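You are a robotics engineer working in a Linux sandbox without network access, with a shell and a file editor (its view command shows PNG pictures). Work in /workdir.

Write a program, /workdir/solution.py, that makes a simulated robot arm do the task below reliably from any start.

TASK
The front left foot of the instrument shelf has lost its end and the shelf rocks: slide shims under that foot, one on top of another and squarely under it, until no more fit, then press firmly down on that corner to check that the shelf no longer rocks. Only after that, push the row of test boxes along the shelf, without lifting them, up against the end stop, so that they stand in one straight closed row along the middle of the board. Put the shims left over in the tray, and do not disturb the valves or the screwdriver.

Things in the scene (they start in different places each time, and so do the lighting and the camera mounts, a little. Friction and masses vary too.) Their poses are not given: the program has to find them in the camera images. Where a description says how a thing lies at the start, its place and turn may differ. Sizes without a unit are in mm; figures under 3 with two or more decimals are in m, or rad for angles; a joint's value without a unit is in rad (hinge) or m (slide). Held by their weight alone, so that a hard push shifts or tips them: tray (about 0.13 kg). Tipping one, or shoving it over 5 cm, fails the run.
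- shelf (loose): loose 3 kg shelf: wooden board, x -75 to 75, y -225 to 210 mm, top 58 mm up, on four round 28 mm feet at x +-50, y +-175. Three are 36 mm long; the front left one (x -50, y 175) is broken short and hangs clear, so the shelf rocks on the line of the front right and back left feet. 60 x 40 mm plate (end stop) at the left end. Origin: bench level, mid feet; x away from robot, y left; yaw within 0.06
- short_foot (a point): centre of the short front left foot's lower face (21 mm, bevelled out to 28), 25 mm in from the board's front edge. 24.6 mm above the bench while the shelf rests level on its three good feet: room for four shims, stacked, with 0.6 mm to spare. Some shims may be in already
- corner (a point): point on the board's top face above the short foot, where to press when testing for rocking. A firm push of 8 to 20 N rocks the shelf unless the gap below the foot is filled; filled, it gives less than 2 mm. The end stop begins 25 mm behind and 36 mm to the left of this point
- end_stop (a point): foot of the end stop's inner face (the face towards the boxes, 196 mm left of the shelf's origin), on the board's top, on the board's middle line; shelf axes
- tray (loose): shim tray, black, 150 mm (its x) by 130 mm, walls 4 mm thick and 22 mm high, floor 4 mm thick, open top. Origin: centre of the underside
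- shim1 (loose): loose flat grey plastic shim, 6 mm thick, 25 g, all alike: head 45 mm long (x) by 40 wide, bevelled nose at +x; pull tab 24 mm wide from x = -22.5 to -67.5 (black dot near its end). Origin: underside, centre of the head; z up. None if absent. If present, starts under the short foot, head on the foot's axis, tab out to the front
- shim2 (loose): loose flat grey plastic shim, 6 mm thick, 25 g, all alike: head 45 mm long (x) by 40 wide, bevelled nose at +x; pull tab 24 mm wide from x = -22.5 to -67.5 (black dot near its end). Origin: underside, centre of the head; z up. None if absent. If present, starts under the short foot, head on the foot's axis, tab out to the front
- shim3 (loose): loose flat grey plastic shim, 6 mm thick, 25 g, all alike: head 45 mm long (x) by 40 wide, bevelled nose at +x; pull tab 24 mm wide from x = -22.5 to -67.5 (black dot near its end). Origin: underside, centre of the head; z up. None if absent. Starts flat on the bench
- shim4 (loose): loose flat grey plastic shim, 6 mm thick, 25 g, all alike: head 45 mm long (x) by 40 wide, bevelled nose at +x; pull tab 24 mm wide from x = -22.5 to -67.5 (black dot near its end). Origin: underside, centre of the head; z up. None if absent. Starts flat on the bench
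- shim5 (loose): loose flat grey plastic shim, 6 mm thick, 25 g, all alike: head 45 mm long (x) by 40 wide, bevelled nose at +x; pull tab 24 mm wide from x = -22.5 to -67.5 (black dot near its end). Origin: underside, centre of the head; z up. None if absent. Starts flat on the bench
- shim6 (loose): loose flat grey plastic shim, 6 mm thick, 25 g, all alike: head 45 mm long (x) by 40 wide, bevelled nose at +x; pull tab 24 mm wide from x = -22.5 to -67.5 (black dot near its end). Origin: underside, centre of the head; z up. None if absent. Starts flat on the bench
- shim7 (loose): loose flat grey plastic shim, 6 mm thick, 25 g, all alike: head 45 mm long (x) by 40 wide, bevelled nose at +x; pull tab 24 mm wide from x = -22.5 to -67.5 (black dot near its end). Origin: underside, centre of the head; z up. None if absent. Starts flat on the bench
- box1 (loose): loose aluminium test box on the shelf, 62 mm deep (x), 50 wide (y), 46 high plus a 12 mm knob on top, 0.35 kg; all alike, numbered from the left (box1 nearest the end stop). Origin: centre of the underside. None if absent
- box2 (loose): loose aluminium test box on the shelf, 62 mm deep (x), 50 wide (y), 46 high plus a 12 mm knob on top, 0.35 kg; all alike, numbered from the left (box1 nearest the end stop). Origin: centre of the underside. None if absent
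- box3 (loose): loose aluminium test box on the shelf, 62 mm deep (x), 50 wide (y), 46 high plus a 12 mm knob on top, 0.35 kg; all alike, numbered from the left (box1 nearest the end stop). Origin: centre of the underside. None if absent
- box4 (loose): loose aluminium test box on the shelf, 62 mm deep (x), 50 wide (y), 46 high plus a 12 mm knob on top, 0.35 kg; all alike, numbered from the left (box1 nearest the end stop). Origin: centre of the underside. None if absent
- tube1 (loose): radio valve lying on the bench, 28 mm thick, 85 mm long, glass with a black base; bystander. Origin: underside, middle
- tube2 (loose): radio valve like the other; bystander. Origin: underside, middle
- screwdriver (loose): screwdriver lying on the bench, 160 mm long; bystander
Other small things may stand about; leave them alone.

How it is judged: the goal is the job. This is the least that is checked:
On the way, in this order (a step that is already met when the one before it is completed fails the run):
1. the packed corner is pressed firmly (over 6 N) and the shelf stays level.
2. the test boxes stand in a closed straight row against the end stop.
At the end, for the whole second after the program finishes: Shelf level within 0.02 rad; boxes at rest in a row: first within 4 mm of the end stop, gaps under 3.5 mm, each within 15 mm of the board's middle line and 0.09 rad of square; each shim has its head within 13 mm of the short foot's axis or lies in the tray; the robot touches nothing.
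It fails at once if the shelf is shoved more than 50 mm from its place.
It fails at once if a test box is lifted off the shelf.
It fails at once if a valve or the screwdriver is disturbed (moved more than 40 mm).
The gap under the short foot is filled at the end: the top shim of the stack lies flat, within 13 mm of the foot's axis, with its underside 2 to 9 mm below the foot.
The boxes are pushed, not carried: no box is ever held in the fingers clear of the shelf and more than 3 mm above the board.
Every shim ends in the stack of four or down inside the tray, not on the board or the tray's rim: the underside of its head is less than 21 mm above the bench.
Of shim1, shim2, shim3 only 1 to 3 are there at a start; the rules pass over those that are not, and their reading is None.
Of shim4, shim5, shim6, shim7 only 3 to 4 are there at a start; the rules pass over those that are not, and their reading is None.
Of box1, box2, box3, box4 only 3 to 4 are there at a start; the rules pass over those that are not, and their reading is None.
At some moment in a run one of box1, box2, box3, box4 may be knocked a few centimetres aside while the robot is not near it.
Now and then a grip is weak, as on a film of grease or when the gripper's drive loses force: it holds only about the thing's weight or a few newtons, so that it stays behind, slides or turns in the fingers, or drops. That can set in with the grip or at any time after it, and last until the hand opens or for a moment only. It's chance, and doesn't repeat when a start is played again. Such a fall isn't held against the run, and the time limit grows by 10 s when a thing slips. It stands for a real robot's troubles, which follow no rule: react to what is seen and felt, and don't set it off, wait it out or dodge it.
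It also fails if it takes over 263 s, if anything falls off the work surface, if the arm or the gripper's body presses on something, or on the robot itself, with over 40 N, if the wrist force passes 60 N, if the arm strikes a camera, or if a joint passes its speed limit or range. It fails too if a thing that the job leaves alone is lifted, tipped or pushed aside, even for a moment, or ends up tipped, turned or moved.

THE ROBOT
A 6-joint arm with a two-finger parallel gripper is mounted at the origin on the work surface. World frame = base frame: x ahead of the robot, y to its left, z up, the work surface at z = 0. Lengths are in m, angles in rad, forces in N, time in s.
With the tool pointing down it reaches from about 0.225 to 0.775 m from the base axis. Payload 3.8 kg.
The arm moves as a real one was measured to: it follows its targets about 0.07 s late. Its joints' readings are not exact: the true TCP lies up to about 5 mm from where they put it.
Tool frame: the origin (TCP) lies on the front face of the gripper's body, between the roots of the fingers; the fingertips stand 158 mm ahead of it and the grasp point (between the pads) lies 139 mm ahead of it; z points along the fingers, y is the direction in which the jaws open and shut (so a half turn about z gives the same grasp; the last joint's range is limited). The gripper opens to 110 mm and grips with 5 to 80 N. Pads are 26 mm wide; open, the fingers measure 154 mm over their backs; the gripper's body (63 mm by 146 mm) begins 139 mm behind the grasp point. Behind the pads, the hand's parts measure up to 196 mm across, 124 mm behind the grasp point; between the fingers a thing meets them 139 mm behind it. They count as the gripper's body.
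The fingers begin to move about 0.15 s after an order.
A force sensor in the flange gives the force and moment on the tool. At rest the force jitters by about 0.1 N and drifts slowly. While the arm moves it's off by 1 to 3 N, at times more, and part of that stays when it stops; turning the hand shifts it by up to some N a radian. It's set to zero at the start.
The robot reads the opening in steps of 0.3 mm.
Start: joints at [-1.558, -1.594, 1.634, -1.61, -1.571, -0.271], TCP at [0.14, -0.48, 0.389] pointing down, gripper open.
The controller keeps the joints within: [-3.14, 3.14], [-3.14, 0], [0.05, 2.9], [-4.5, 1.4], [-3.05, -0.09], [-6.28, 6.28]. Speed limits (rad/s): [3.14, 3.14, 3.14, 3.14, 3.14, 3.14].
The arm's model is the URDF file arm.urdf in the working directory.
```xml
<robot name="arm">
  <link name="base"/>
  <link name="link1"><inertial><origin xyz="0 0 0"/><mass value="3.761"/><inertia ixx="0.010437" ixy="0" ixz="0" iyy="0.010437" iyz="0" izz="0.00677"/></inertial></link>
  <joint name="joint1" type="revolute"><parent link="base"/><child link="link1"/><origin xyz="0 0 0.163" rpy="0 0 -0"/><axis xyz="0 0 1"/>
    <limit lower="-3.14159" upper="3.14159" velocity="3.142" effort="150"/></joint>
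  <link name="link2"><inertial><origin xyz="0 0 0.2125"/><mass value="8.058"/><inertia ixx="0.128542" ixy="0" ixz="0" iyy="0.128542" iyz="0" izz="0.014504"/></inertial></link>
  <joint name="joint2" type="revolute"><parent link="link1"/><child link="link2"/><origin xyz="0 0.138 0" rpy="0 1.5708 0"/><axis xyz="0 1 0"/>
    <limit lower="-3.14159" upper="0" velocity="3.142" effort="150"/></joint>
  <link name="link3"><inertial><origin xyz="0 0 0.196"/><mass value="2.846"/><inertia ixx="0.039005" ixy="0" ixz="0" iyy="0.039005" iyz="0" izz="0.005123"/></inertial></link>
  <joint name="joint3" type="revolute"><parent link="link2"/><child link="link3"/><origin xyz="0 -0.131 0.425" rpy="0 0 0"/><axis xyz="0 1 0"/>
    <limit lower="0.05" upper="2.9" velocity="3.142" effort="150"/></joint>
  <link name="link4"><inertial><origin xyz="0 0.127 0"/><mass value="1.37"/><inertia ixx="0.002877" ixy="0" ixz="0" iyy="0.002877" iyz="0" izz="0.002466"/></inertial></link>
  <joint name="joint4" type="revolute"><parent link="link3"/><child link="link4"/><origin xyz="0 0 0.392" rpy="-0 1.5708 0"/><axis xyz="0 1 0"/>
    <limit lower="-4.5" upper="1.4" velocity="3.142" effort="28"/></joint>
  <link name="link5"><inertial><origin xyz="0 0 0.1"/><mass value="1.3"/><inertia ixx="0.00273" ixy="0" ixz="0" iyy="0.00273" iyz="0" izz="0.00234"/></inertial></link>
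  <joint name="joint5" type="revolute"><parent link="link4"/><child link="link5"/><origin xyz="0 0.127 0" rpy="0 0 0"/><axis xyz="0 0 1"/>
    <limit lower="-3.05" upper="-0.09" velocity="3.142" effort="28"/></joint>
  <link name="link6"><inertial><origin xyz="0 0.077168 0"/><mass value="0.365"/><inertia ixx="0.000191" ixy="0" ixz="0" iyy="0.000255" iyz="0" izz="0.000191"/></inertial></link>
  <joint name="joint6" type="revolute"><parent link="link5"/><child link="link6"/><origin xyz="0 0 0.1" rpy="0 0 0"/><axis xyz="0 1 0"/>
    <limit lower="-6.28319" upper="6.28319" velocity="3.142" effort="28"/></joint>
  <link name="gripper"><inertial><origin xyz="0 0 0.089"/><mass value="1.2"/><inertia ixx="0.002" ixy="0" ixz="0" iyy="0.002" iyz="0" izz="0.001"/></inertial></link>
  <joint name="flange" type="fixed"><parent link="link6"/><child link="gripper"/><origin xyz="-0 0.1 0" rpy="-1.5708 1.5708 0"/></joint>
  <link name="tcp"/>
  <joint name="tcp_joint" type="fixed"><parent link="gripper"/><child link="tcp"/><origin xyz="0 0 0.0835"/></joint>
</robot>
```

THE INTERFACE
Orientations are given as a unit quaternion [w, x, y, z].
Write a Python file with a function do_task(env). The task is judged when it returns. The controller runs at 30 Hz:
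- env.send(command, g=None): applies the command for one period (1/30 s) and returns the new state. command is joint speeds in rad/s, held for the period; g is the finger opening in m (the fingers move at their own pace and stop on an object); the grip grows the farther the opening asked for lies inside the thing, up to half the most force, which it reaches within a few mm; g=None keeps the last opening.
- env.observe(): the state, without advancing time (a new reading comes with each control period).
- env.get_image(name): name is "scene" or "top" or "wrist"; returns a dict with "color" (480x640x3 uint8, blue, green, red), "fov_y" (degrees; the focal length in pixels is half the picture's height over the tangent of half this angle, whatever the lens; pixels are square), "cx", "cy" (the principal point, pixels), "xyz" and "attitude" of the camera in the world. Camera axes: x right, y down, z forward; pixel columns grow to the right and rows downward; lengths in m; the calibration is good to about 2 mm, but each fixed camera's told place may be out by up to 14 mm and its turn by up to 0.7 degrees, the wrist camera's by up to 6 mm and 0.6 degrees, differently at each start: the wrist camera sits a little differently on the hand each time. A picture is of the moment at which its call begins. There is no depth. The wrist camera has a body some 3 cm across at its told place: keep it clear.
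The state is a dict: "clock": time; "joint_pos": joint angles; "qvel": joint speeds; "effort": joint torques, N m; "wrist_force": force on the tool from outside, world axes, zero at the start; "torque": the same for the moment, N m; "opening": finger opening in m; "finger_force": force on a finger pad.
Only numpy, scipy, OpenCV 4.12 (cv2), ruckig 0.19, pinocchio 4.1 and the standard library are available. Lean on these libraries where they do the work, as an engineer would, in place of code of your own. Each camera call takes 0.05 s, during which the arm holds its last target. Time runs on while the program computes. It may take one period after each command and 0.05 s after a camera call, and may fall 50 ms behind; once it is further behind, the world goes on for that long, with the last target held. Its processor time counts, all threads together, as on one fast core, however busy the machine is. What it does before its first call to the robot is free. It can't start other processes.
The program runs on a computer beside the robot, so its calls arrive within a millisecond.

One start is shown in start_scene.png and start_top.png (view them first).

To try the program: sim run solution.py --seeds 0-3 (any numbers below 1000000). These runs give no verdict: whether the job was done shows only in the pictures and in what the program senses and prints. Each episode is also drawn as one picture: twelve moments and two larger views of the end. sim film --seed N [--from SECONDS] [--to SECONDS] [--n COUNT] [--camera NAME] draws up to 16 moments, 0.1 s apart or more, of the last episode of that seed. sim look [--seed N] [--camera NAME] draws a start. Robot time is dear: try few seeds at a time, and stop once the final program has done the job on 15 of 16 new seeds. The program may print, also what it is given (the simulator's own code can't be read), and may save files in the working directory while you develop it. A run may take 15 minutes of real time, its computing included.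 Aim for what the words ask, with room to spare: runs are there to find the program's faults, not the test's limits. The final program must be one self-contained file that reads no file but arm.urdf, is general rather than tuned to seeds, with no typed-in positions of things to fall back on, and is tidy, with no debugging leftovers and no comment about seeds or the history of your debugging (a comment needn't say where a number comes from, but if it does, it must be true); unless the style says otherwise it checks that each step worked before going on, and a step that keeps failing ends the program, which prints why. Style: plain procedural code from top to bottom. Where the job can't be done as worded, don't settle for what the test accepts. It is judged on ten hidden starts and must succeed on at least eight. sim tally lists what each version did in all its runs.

View /workdir/start_scene.png

View /workdir/start_top.png

```bash
cd /workdir; ls -la; sim --help; nproc; python3 -V
```

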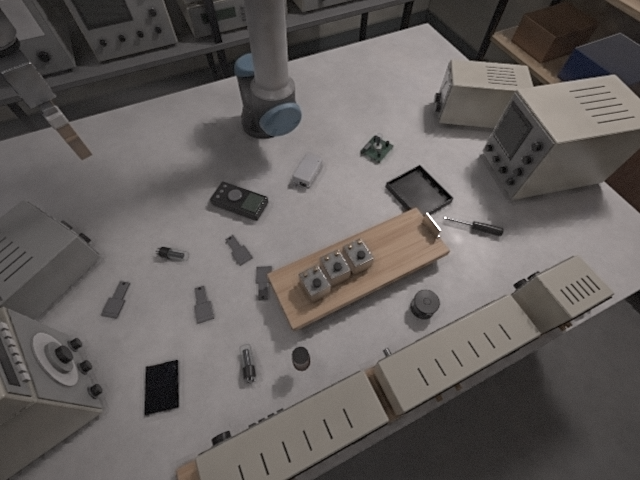

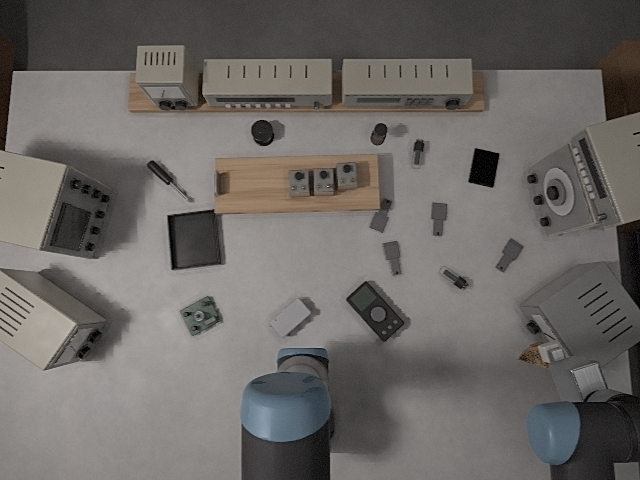

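```text
total 816
drwxr-xr-x  3 agent agent   4096 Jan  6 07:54 .
drwxr-xr-x 23 root  root    4096 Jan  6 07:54 ..
-rw-r--r--  1 agent agent   2853 Jan  1  1970 arm.urdf
drwxr-xr-x  2 agent agent   4096 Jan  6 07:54 pics
-rw-r--r--  1 agent agent 406891 Jan  1  1970 start_scene.png
-rw-r--r--  1 agent agent 408548 Jan  1  1970 start_top.png
usage: sim [-h] {run,look,film,tally} ...

positional arguments:
  {run,look,film,tally}

options:
  -h, --help            show this help message and exit
4
Python 3.13.15
```

```bash
cd /workdir; sim run --help; sim look --help; sim film --help; sim tally; for s in 1 2 3 4 5 6; do sim look --seed $s --camera top; done; sim look --seed 1 --camera wrist; ls pics
```

```text
usage: sim run [-h] [--seeds SEEDS] [--film] program

positional arguments:
  program

options:
  -h, --help     show this help message and exit
  --seeds SEEDS
  --film
usage: sim look [-h] [--seed SEED] [--camera CAMERA]

options:
  -h, --help       show this help message and exit
  --seed SEED
  --camera CAMERA
usage: sim film [-h] [--seed SEED] [--from START] [--to STOP] [--n N]
                [--camera CAMERA]

options:
  -h, --help       show this help message and exit
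  --seed SEED
  --from START
  --to STOP
  --n N
  --camera CAMERA
no runs yet
picture: /workdir/pics/look_1.png
picture: /workdir/pics/look_2.png
picture: /workdir/pics/look_3.png
picture: /workdir/pics/look_4.png
picture: /workdir/pics/look_5.png
picture: /workdir/pics/look_6.png
picture: /workdir/pics/look_7.png
look_1.png
look_2.png
look_3.png
look_4.png
look_5.png
look_6.png
look_7.png
```

```bash
cd /workdir; python3 -c "
import cv2,numpy as np
im=[cv2.imread(f'pics/look_{i}.png') for i in range(1,8)]
print([i.shape for i in im])
cv2.imwrite('m.png',np.vstack([np.hstack(im[0:2]),np.hstack(im[2:4]),np.hstack(im[4:6])]))"
```

View /workdir/m.png

View /workdir/pics/look_7.png

```text
[(480, 640, 3), (480, 640, 3), (480, 640, 3), (480, 640, 3), (480, 640, 3), (480, 640, 3), (480, 640, 3)]
```

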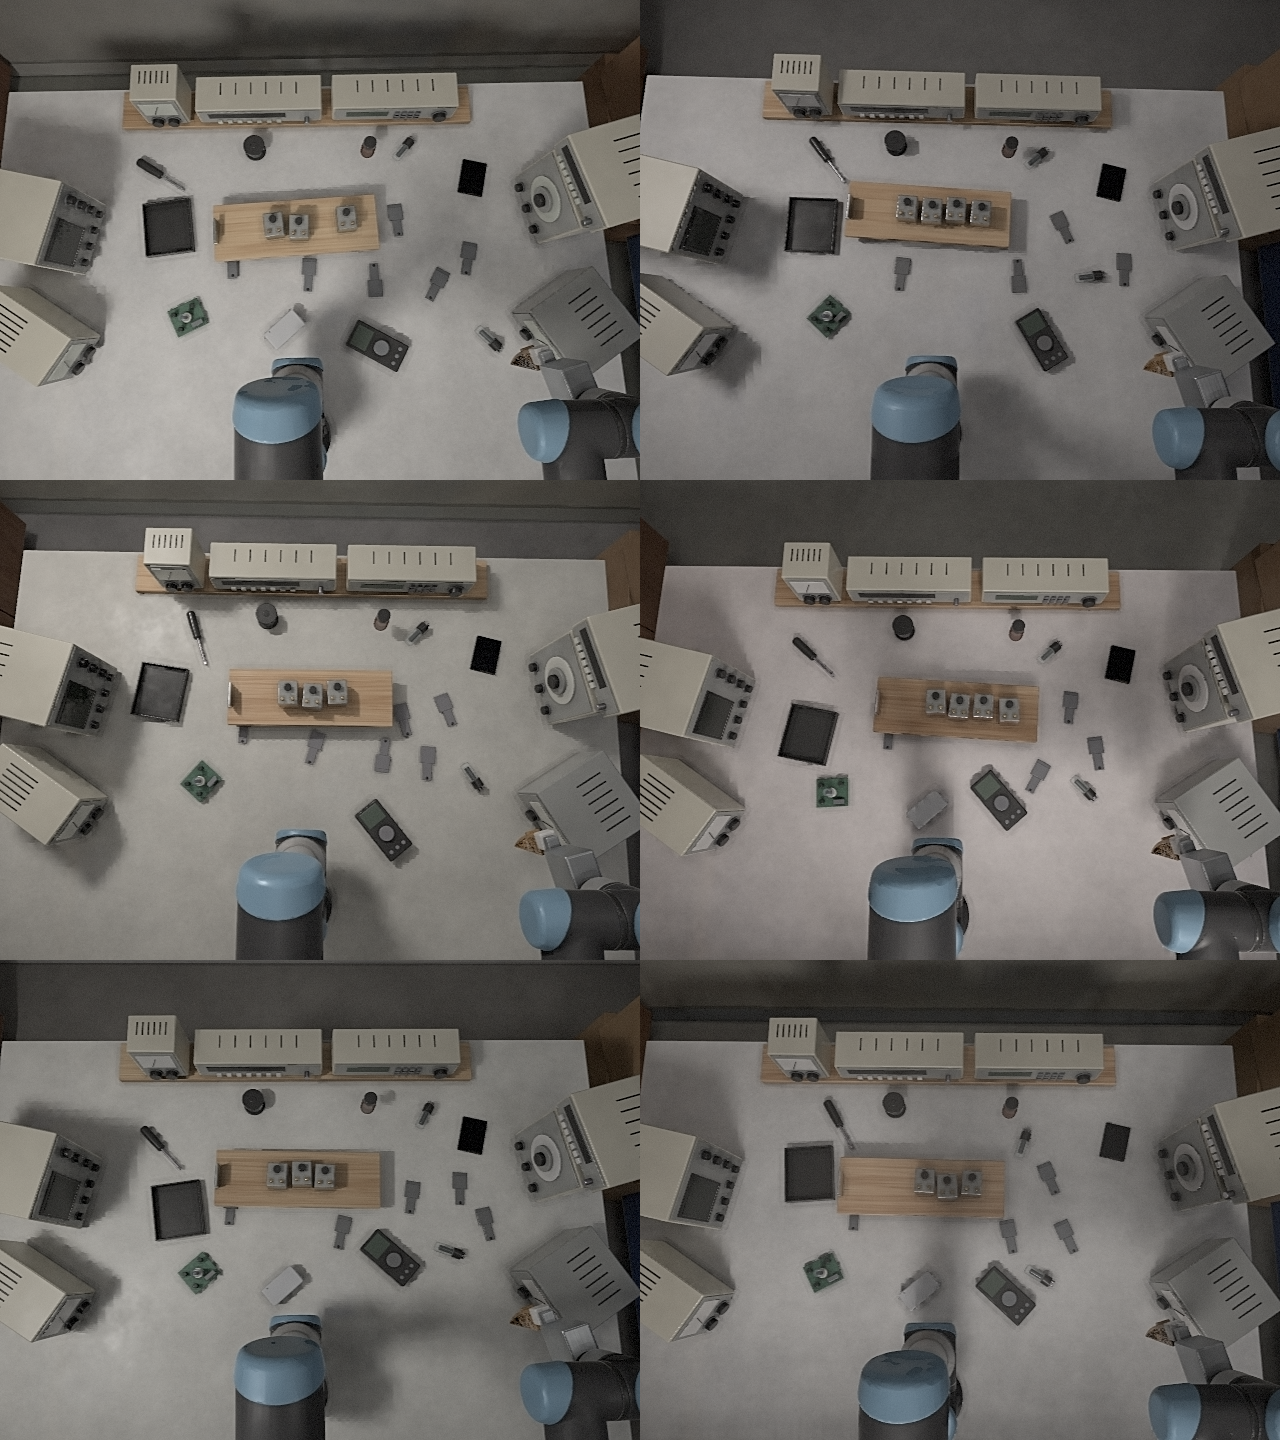

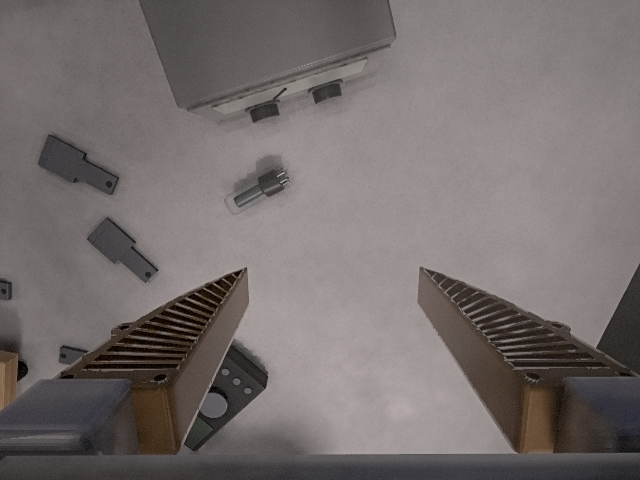

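```bash
cd /workdir; mkdir -p data; cat > base.py <<'EOF'
import numpy as np, cv2, pinocchio as pin, pickle, time
from ruckig import Ruckig, InputParameter, Trajectory
from scipy.spatial.transform import Rotation as Rot
DT=1/30
MODEL=pin.buildModelFromUrdf('arm.urdf'); DATA=MODEL.createData(); TCP=MODEL.getFrameId('tcp')
TIP=0.158
class S: pass
def fk(q):
    pin.framesForwardKinematics(MODEL,DATA,np.asarray(q,float)); M=DATA.oMf[TCP]
    return M.translation+TIP*M.rotation[:,2], M.rotation.copy()
def ik(p,R,q):
    q=q.copy(); T=pin.SE3(R,p-TIP*R[:,2])
    for _ in range(30):
        J=pin.computeFrameJacobian(MODEL,DATA,q,TCP); pin.framesForwardKinematics(MODEL,DATA,q)
        e=pin.log(DATA.oMf[TCP].actInv(T)).vector
        if np.abs(e).max()<1e-6: break
        q+=np.linalg.solve(J,e)
    return q
def down(yaw):
    c,s=np.cos(yaw),np.sin(yaw)
    return np.array([[c,s,0],[s,-c,0],[0,0,-1.]])
def step(env,q,g=None):
    S.st=env.send((q-S.q)/DT,g); S.q=q
def move(env,p,R,v=0.35,a=1.0,g=None):
    p0,R0=fk(S.q); rv=Rot.from_matrix(R@R0.T).as_rotvec(); p=np.array(p,float)
    L=max(np.linalg.norm(p-p0),np.linalg.norm(rv)*v/1.5,1e-5)
    i=InputParameter(1); i.current_position=[0];i.target_position=[L];i.max_velocity=[v];i.max_acceleration=[a];i.max_jerk=[8*a]
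    t=Trajectory(1); Ruckig(1).calculate(i,t)
    for k in range(1,int(t.duration/DT)+2):
        s=t.at_time(min(k*DT,t.duration))[0][0]/L
        step(env,ik(p0+s*(p-p0),Rot.from_rotvec(s*rv).as_matrix()@R0,S.q),g)
def wait(env,t,g=None):
    for _ in range(int(t/DT)): step(env,S.q,g)
EOF
cat base.py > ex1.py; cat >> ex1.py <<'EOF'
def do_task(env):
    S.st=env.observe(); S.q=np.array(S.st['joint_pos']); print(S.st)
    rec=[]
    def snap(n):
        im=env.get_image(n); im=dict(im); im['q']=np.array(env.observe()['joint_pos']); im['name']=n; im['open']=env.observe()['opening']; rec.append(im)
        p,R=fk(im['q']); Rc=Rot.from_quat(np.roll(im['attitude'],-1)).as_matrix()
        print(n,{k:v for k,v in im.items() if k!='color'})
        if n=='wrist': print(' rel',R.T@(im['xyz']-p),'\n',R.T@Rc)
    snap('top');snap('scene');snap('wrist')
    p,R=fk(S.q); print(p,R)
    yaw=np.arctan2(R[1,0],R[0,0]); print(yaw)
    move(env,[0.35,-0.25,0.25],down(yaw+1.0)); wait(env,.3); snap('wrist'); print(S.q-S.st['joint_pos'],S.st['wrist_force'])
    wait(env,1.2,0.024); snap('wrist')
    wait(env,1.0,0.0); snap('wrist'); snap('scene')
    move(env,[0.4,0.0,0.22],down(yaw+1.57),g=0.11); wait(env,.3); snap('wrist'); snap('scene'); print(S.q-S.st['joint_pos'],S.st['wrist_force'])
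    pickle.dump(rec,open('data/ex1.pkl','wb'))
EOF
sim run ex1.py --seeds 0; ls pics
```

```text
seed 0: ran (7.15 s)
  peaks (forces smoothed over 0.04 s; joint_speed as a share of its limit): {'wrist_N': 1.6, 'joint_speed': 0.28}
  printed:
    {'clock': 0.0, 'joint_pos': array([-1.558308, -1.594308,  1.633812, -1.610292, -1.5708  , -0.27132 ]), 'qvel': array([ 0.0009121 , -0.00097734, -0.00341153, -0.00041486, -0.00300966,
           -0.00019782]), 'effort': array([ 1.03563984e-02, -2.35063814e+01, -2.45848214e+01, -2.84243865e+00,
           -1.56895587e-02,  5.00952066e-03]), 'wrist_force': array([0., 0., 0.]), 'torque': array([-3.03537853e-05, -4.27087456e-04,  2.58349644e-04]), 'finger_force': 0.0, 'opening': 0.11055799999999999}
    top {'fov_y': 56.73240862649071, 'cx': 314.8324413146533, 'cy': 236.4771653341815, 'xyz': array([ 0.31440176, -0.0479123 ,  1.19289164]), 'attitude': array([ 0.05883889, -0.70003007,  0.70911627, -0.06041531]), 'q': array([-1.558308, -1.594308,  1.6338  , -1.610316, -1.570788, -0.271296]), 'name': 'top', 'open': 0.11055799999999999}
    scene {'fov_y': 67.98056665597257, 'cx': 322.8897105335707, 'cy': 233.21688006628386, 'xyz': array([ 0.90810513, -0.23099569,  0.88294261]), 'attitude': array([-0.21621173,  0.81104909,  0.52617249, -0.13636119]), 'q': array([-1.558296, -1.594308,  1.633788, -1.610304, -1.5708  , -0.271296]), 'name': 'scene', 'open': 0.11055799999999999}
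    wrist {'fov_y': 67.4443405591127, 'cx': 320.55755073538904, 'cy': 243.35358693231865, 'xyz': array([ 0.1736795 , -0.55460258,  0.45188088]), 'attitude': array([-0.01693479, -0.1404494 ,  0.98266151,  0.11984798]), 'q': array([-1.558296, -1.594296,  1.6338  , -1.610304, -1.570788, -0.271284]), 'name': 'wrist', 'open': 0.11055799999999999}
     rel [-0.08104896  0.01143211 -0.22098149] 
     [[-1.04765945e-04  9.70699720e-01  2.40295739e-01]
     [-9.99999926e-01 -1.90639607e-04  3.34121096e-04]
     [ 3.70141140e-04 -2.40295687e-01  9.70699668e-01]]
    [ 0.1400046  -0.47998759  0.23089803] [[-2.80010123e-01  9.59997048e-01 -3.42379639e-07]
     [ 9.59997047e-01  2.80010123e-01  1.66546466e-05]
     [ 1.60842813e-05  4.33478618e-06 -1.00000000e+00]]
    1.8546009804187955
    wrist {'fov_y': 67.4443405591127, 'cx': 320.55755073538904, 'cy': 243.35358693231865, 'xyz': array([ 0.43098262, -0.26197033,  0.47098383]), 'attitude': array([-0.07232106, -0.59437644,  0.79502692,  0.09704902]), 'q': array([-0.937044, -1.767612,  1.737756, -1.540956, -1.5708  , -0.650064]), 'name': 'wrist', 'open': 0.11055799999999999}
     rel [-0.08104802  0.01143938 -0.22098696] 
     [[-9.16595078e-05  9.70701300e-01  2.40289361e-01]
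     [-9.99999925e-01 -1.79612175e-04  3.44127890e-04]
     [ 3.77204285e-04 -2.40289312e-01  9.70701244e-01]]
    [-2.18912753e-05 -9.55363591e-06  1.86507554e-05 -2.99351544e-06
     -1.12508089e-05 -1.38913127e-05] [-9.68496597 -3.02181423 -0.4613159 ]
    wrist {'fov_y': 67.4443405591127, 'cx': 320.55755073538904, 'cy': 243.35358693231865, 'xyz': array([ 0.43097741, -0.26197822,  0.47098432]), 'attitude': array([-0.07231986, -0.59436892,  0.79503261,  0.09704931]), 'q': array([-0.937056, -1.767624,  1.737744, -1.540944, -1.5708  , -0.650052]), 'name': 'wrist', 'open': 0.024138}
     rel [-0.08104972  0.01143483 -0.22097716] 
     [[-9.66445684e-05  9.70699240e-01  2.40297682e-01]
     [-9.99999921e-01 -1.86193158e-04  3.49953424e-04]
     [ 3.84441307e-04 -2.40297629e-01  9.70699182e-01]]
    wrist {'fov_y': 67.4443405591127, 'cx': 320.55755073538904, 'cy': 243.35358693231865, 'xyz': array([ 0.43097745, -0.26197822,  0.47098418]), 'attitude': array([-0.07231979, -0.59436895,  0.7950326 ,  0.09704931]), 'q': array([-0.937044, -1.767612,  1.737756, -1.540944, -1.5708  , -0.650052]), 'name': 'wrist', 'open': 0.000596}
     rel [-0.08104631  0.01143045 -0.2209892 ] 
     [[-8.47004289e-05  9.70703851e-01  2.40279059e-01]
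     [-9.99999928e-01 -1.71131292e-04  3.38845101e-04]
     [ 3.70037510e-04 -2.40279013e-01  9.70703796e-01]]
    scene {'fov_y': 67.98056665597257, 'cx': 322.8897105335707, 'cy': 233.21688006628386, 'xyz': array([ 0.90810513, -0.23099569,  0.88294261]), 'attitude': array([-0.21621173,  0.81104909,  0.52617249, -0.13636119]), 'q': array([-0.937056, -1.767624,  1.737744, -1.540956, -1.570788, -0.650064]), 'name': 'scene', 'open': 0.000596}
    wrist {'fov_y': 67.4443405591127, 'cx': 320.55755073538904, 'cy': 243.35358693231865, 'xyz': array([0.47463884, 0.03361977, 0.44098366]), 'attitude': array([ 0.09668944,  0.79392657, -0.59584536, -0.07280144]), 'q': array([-0.34158 , -1.844724,  1.871904, -1.597992, -1.5708  , -0.624612]), 'name': 'wrist', 'open': 0.10996199999999999}
     rel [-0.08105418  0.01142975 -0.22098254] 
     [[-7.47304007e-05  9.70701156e-01  2.40289950e-01]
     [-9.99999926e-01 -1.63431836e-04  3.49215923e-04]
     [ 3.78255328e-04 -2.40289906e-01  9.70701096e-01]]
    scene {'fov_y': 67.98056665597257, 'cx': 322.8897105335707, 'cy': 233.21688006628386, 'xyz': array([ 0.90810513, -0.23099569,  0.88294261]), 'attitude': array([-0.21621173,  0.81104909,  0.52617249, -0.13636119]), 'q': array([-0.341604, -1.844724,  1.871892, -1.59798 , -1.570788, -0.6246  ]), 'name': 'scene', 'open': 0.10996199999999999}
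    [-2.44395028e-05 -1.38788119e-05  1.78141461e-06  6.27616361e-06
      6.93539222e-07 -1.64395401e-05] [-12.2469657   -8.78110532  -0.35741897]
seed 0 drawn, picture: /workdir/pics/film_1_0.png
1 run
film_1_0.png
look_1.png
look_2.png
look_3.png
look_4.png
look_5.png
look_6.png
look_7.png
```

```bash
cd /workdir; python3 -c "
import cv2,numpy as np,pickle
r=pickle.load(open('data/ex1.pkl','rb'))
im=[x['color'] for x in r[3:]]
cv2.imwrite('m.png',np.vstack([np.hstack(im[0:2]),np.hstack(im[2:4]),np.hstack(im[4:6])]))"
```

View /workdir/m.png

View /workdir/pics/film_1_0.png

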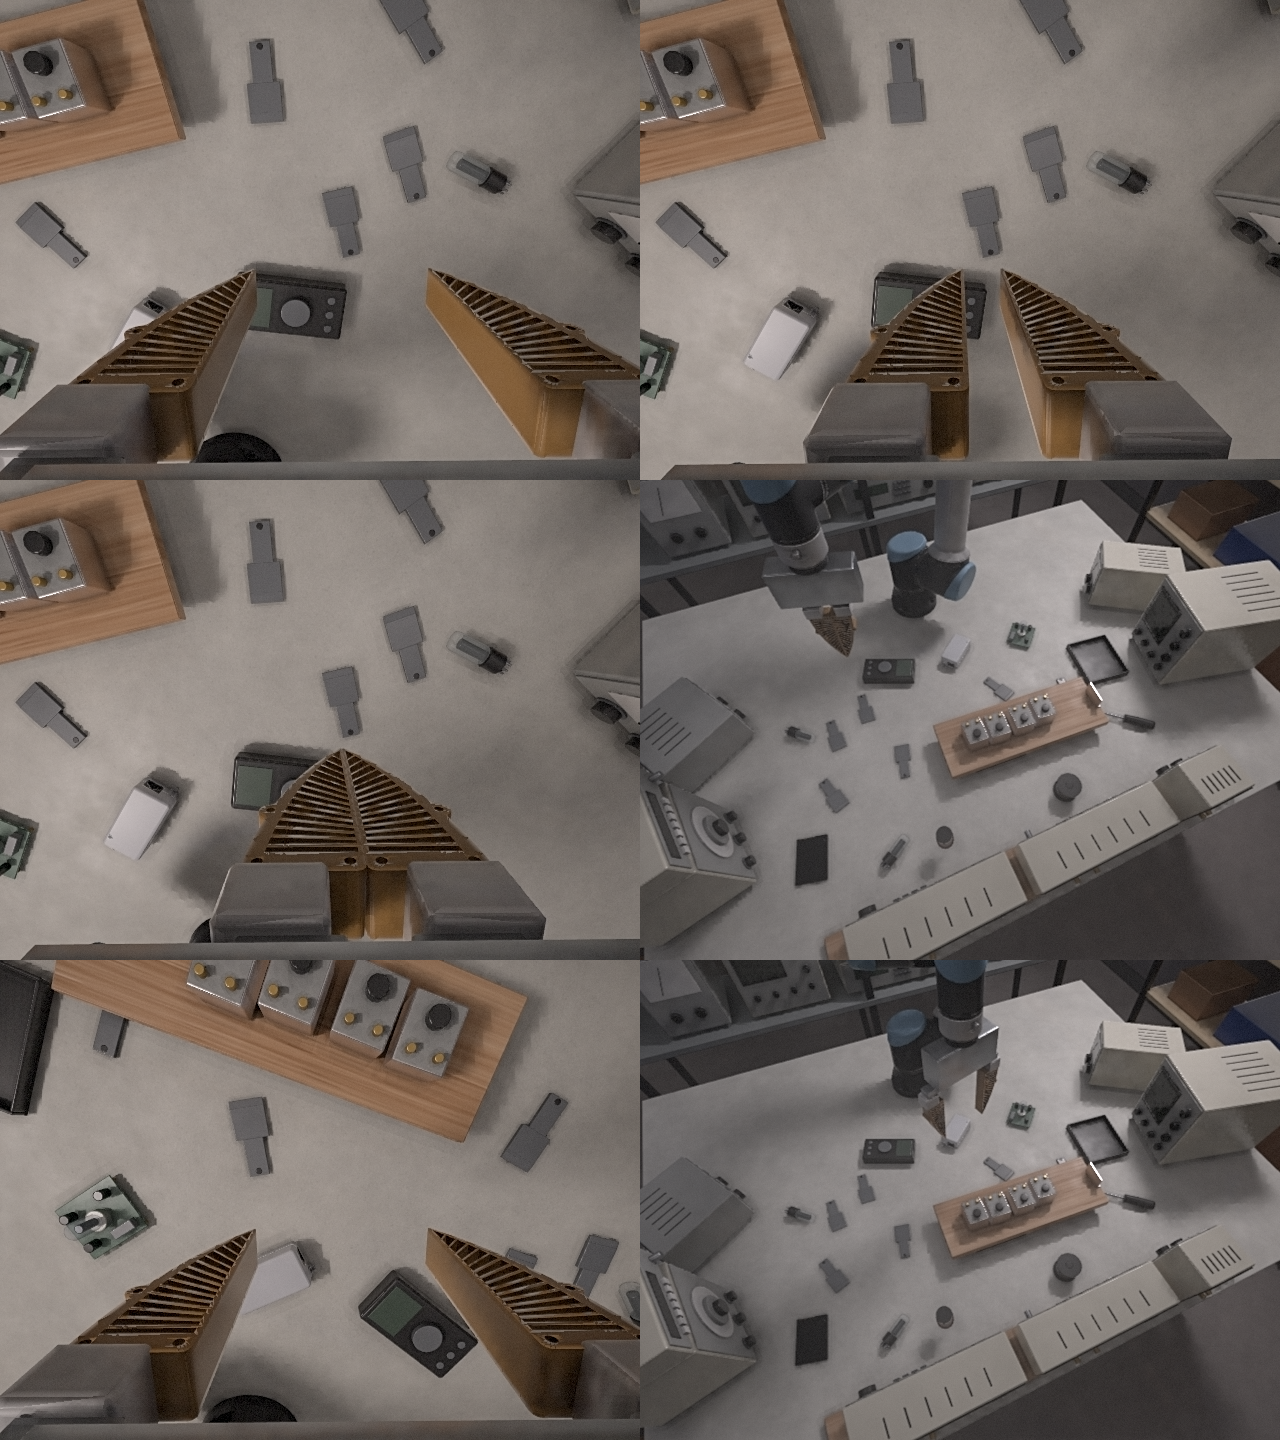

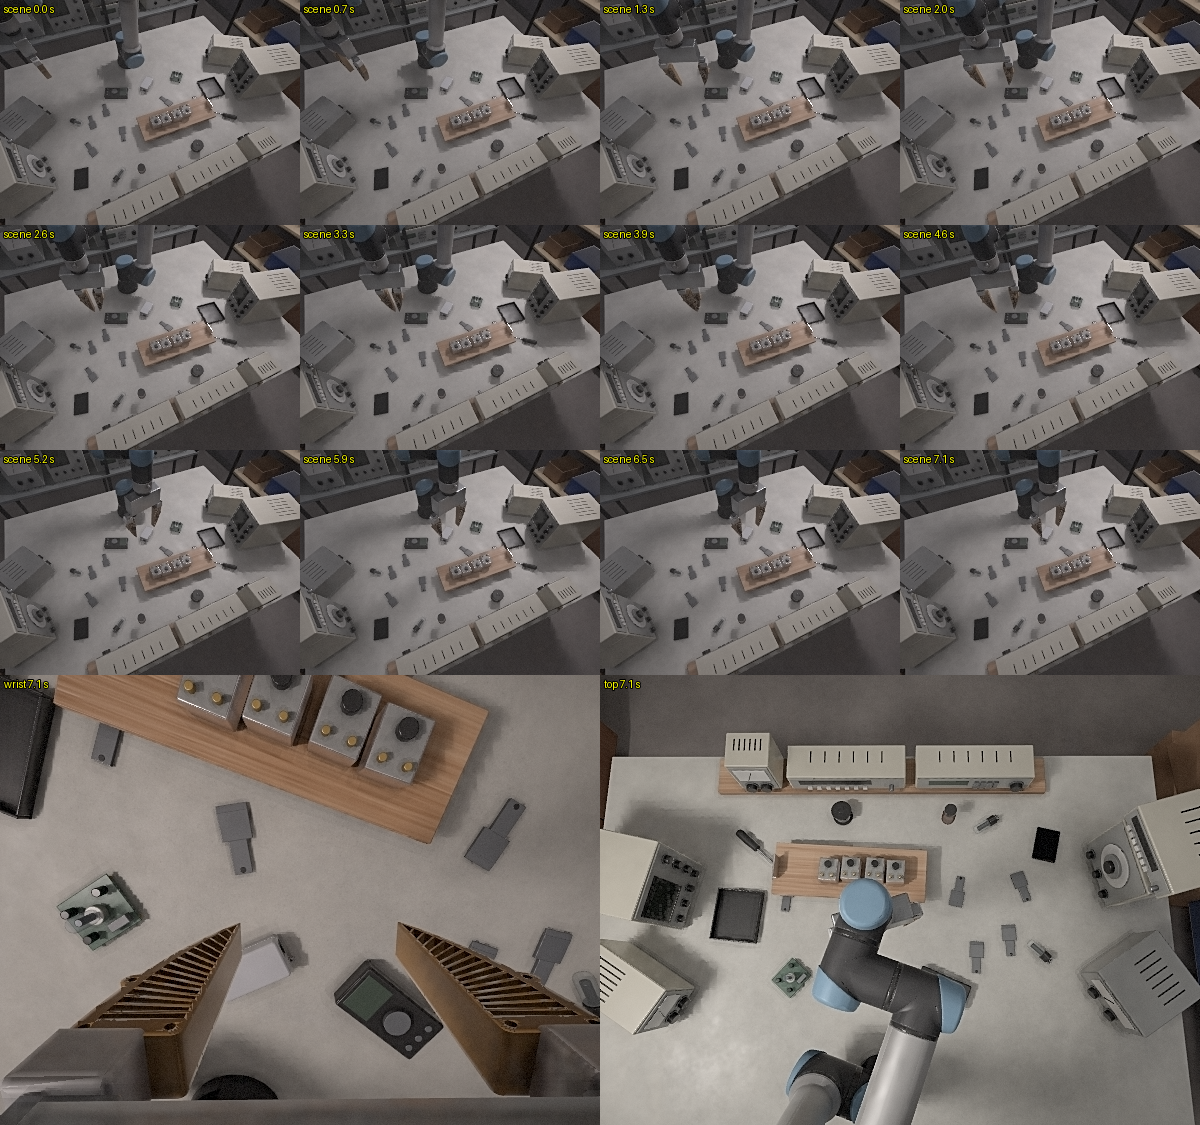

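```bash
cd /workdir; for s in $(seq 7 30); do sim look --seed $s --camera top >/dev/null; done; ls pics | wc -l; python3 -c "
import cv2,numpy as np
im=[cv2.imread(f'pics/look_{i}.png')[110:370,70:590].copy() for i in range(8,32)]
for k,i in enumerate(im): cv2.putText(i,str(k+7),(5,20),0,.7,(0,255,255),2)
for j in range(2): cv2.imwrite(f'm{j}.png',np.vstack([np.hstack(im[j*12+r*3:j*12+r*3+3]) for r in range(4)]))"
```

View /workdir/m0.png

View /workdir/m1.png

```text
32
```

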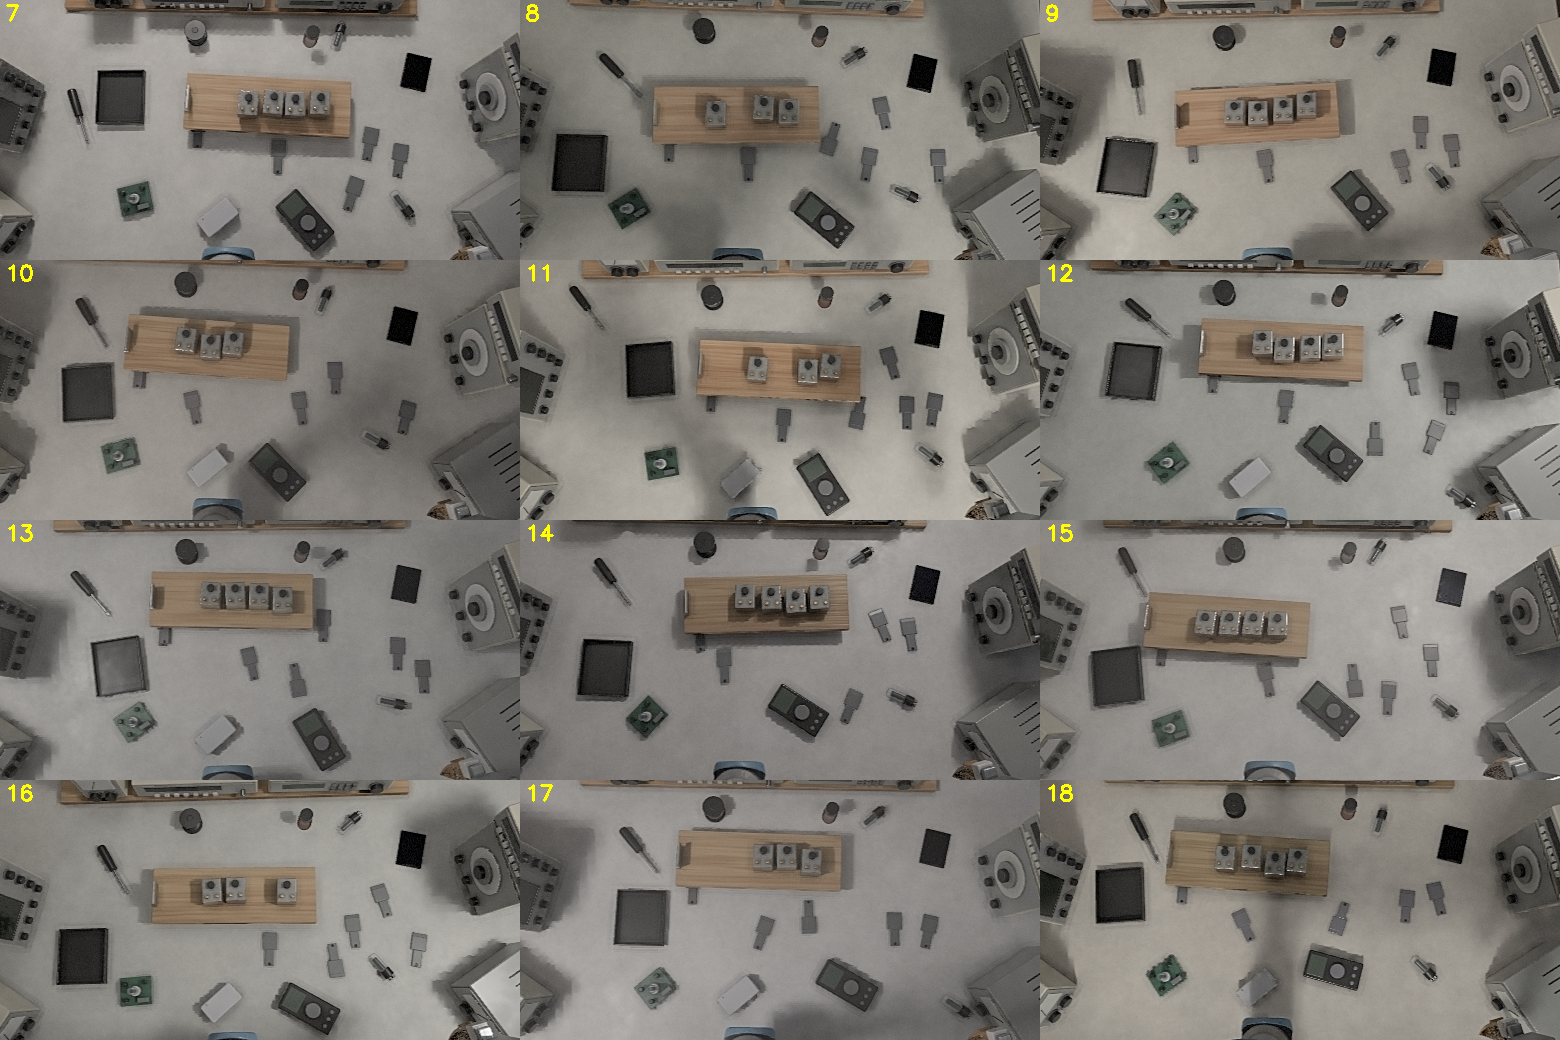

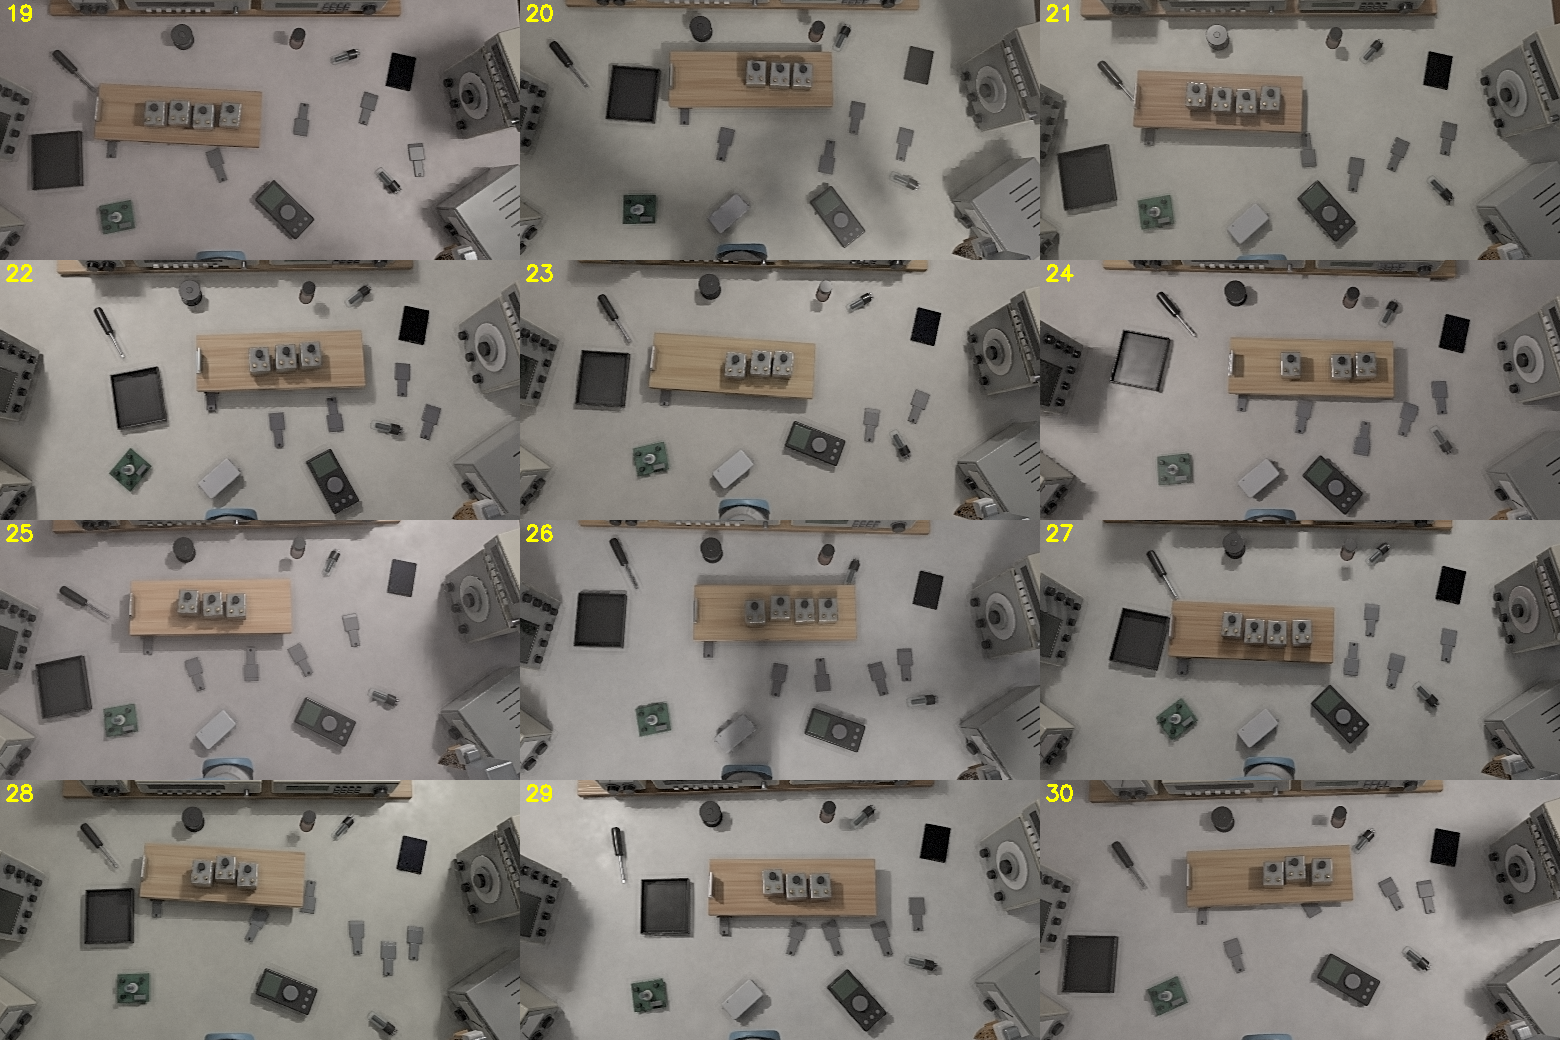

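```bash
cd /workdir; for s in 23 30 28 11; do sim look --seed $s --camera scene; done;  python3 -c "
import cv2,numpy as np
a=[cv2.resize(cv2.imread(f'pics/look_{i}.png')[170:370,140:470],None,fx=2,fy=2,interpolation=cv2.INTER_CUBIC) for i in range(32,36)]
b=[cv2.resize(cv2.imread(f'pics/look_{i+1}.png')[140:340,190:520],None,fx=2,fy=2,interpolation=cv2.INTER_CUBIC) for i in (23,30,28,11)]
cv2.imwrite('m.png',np.vstack([np.hstack(x) for x in zip(a,b)]))"
```

View /workdir/m.png

```text
picture: /workdir/pics/look_32.png
picture: /workdir/pics/look_33.png
picture: /workdir/pics/look_34.png
picture: /workdir/pics/look_35.png
```

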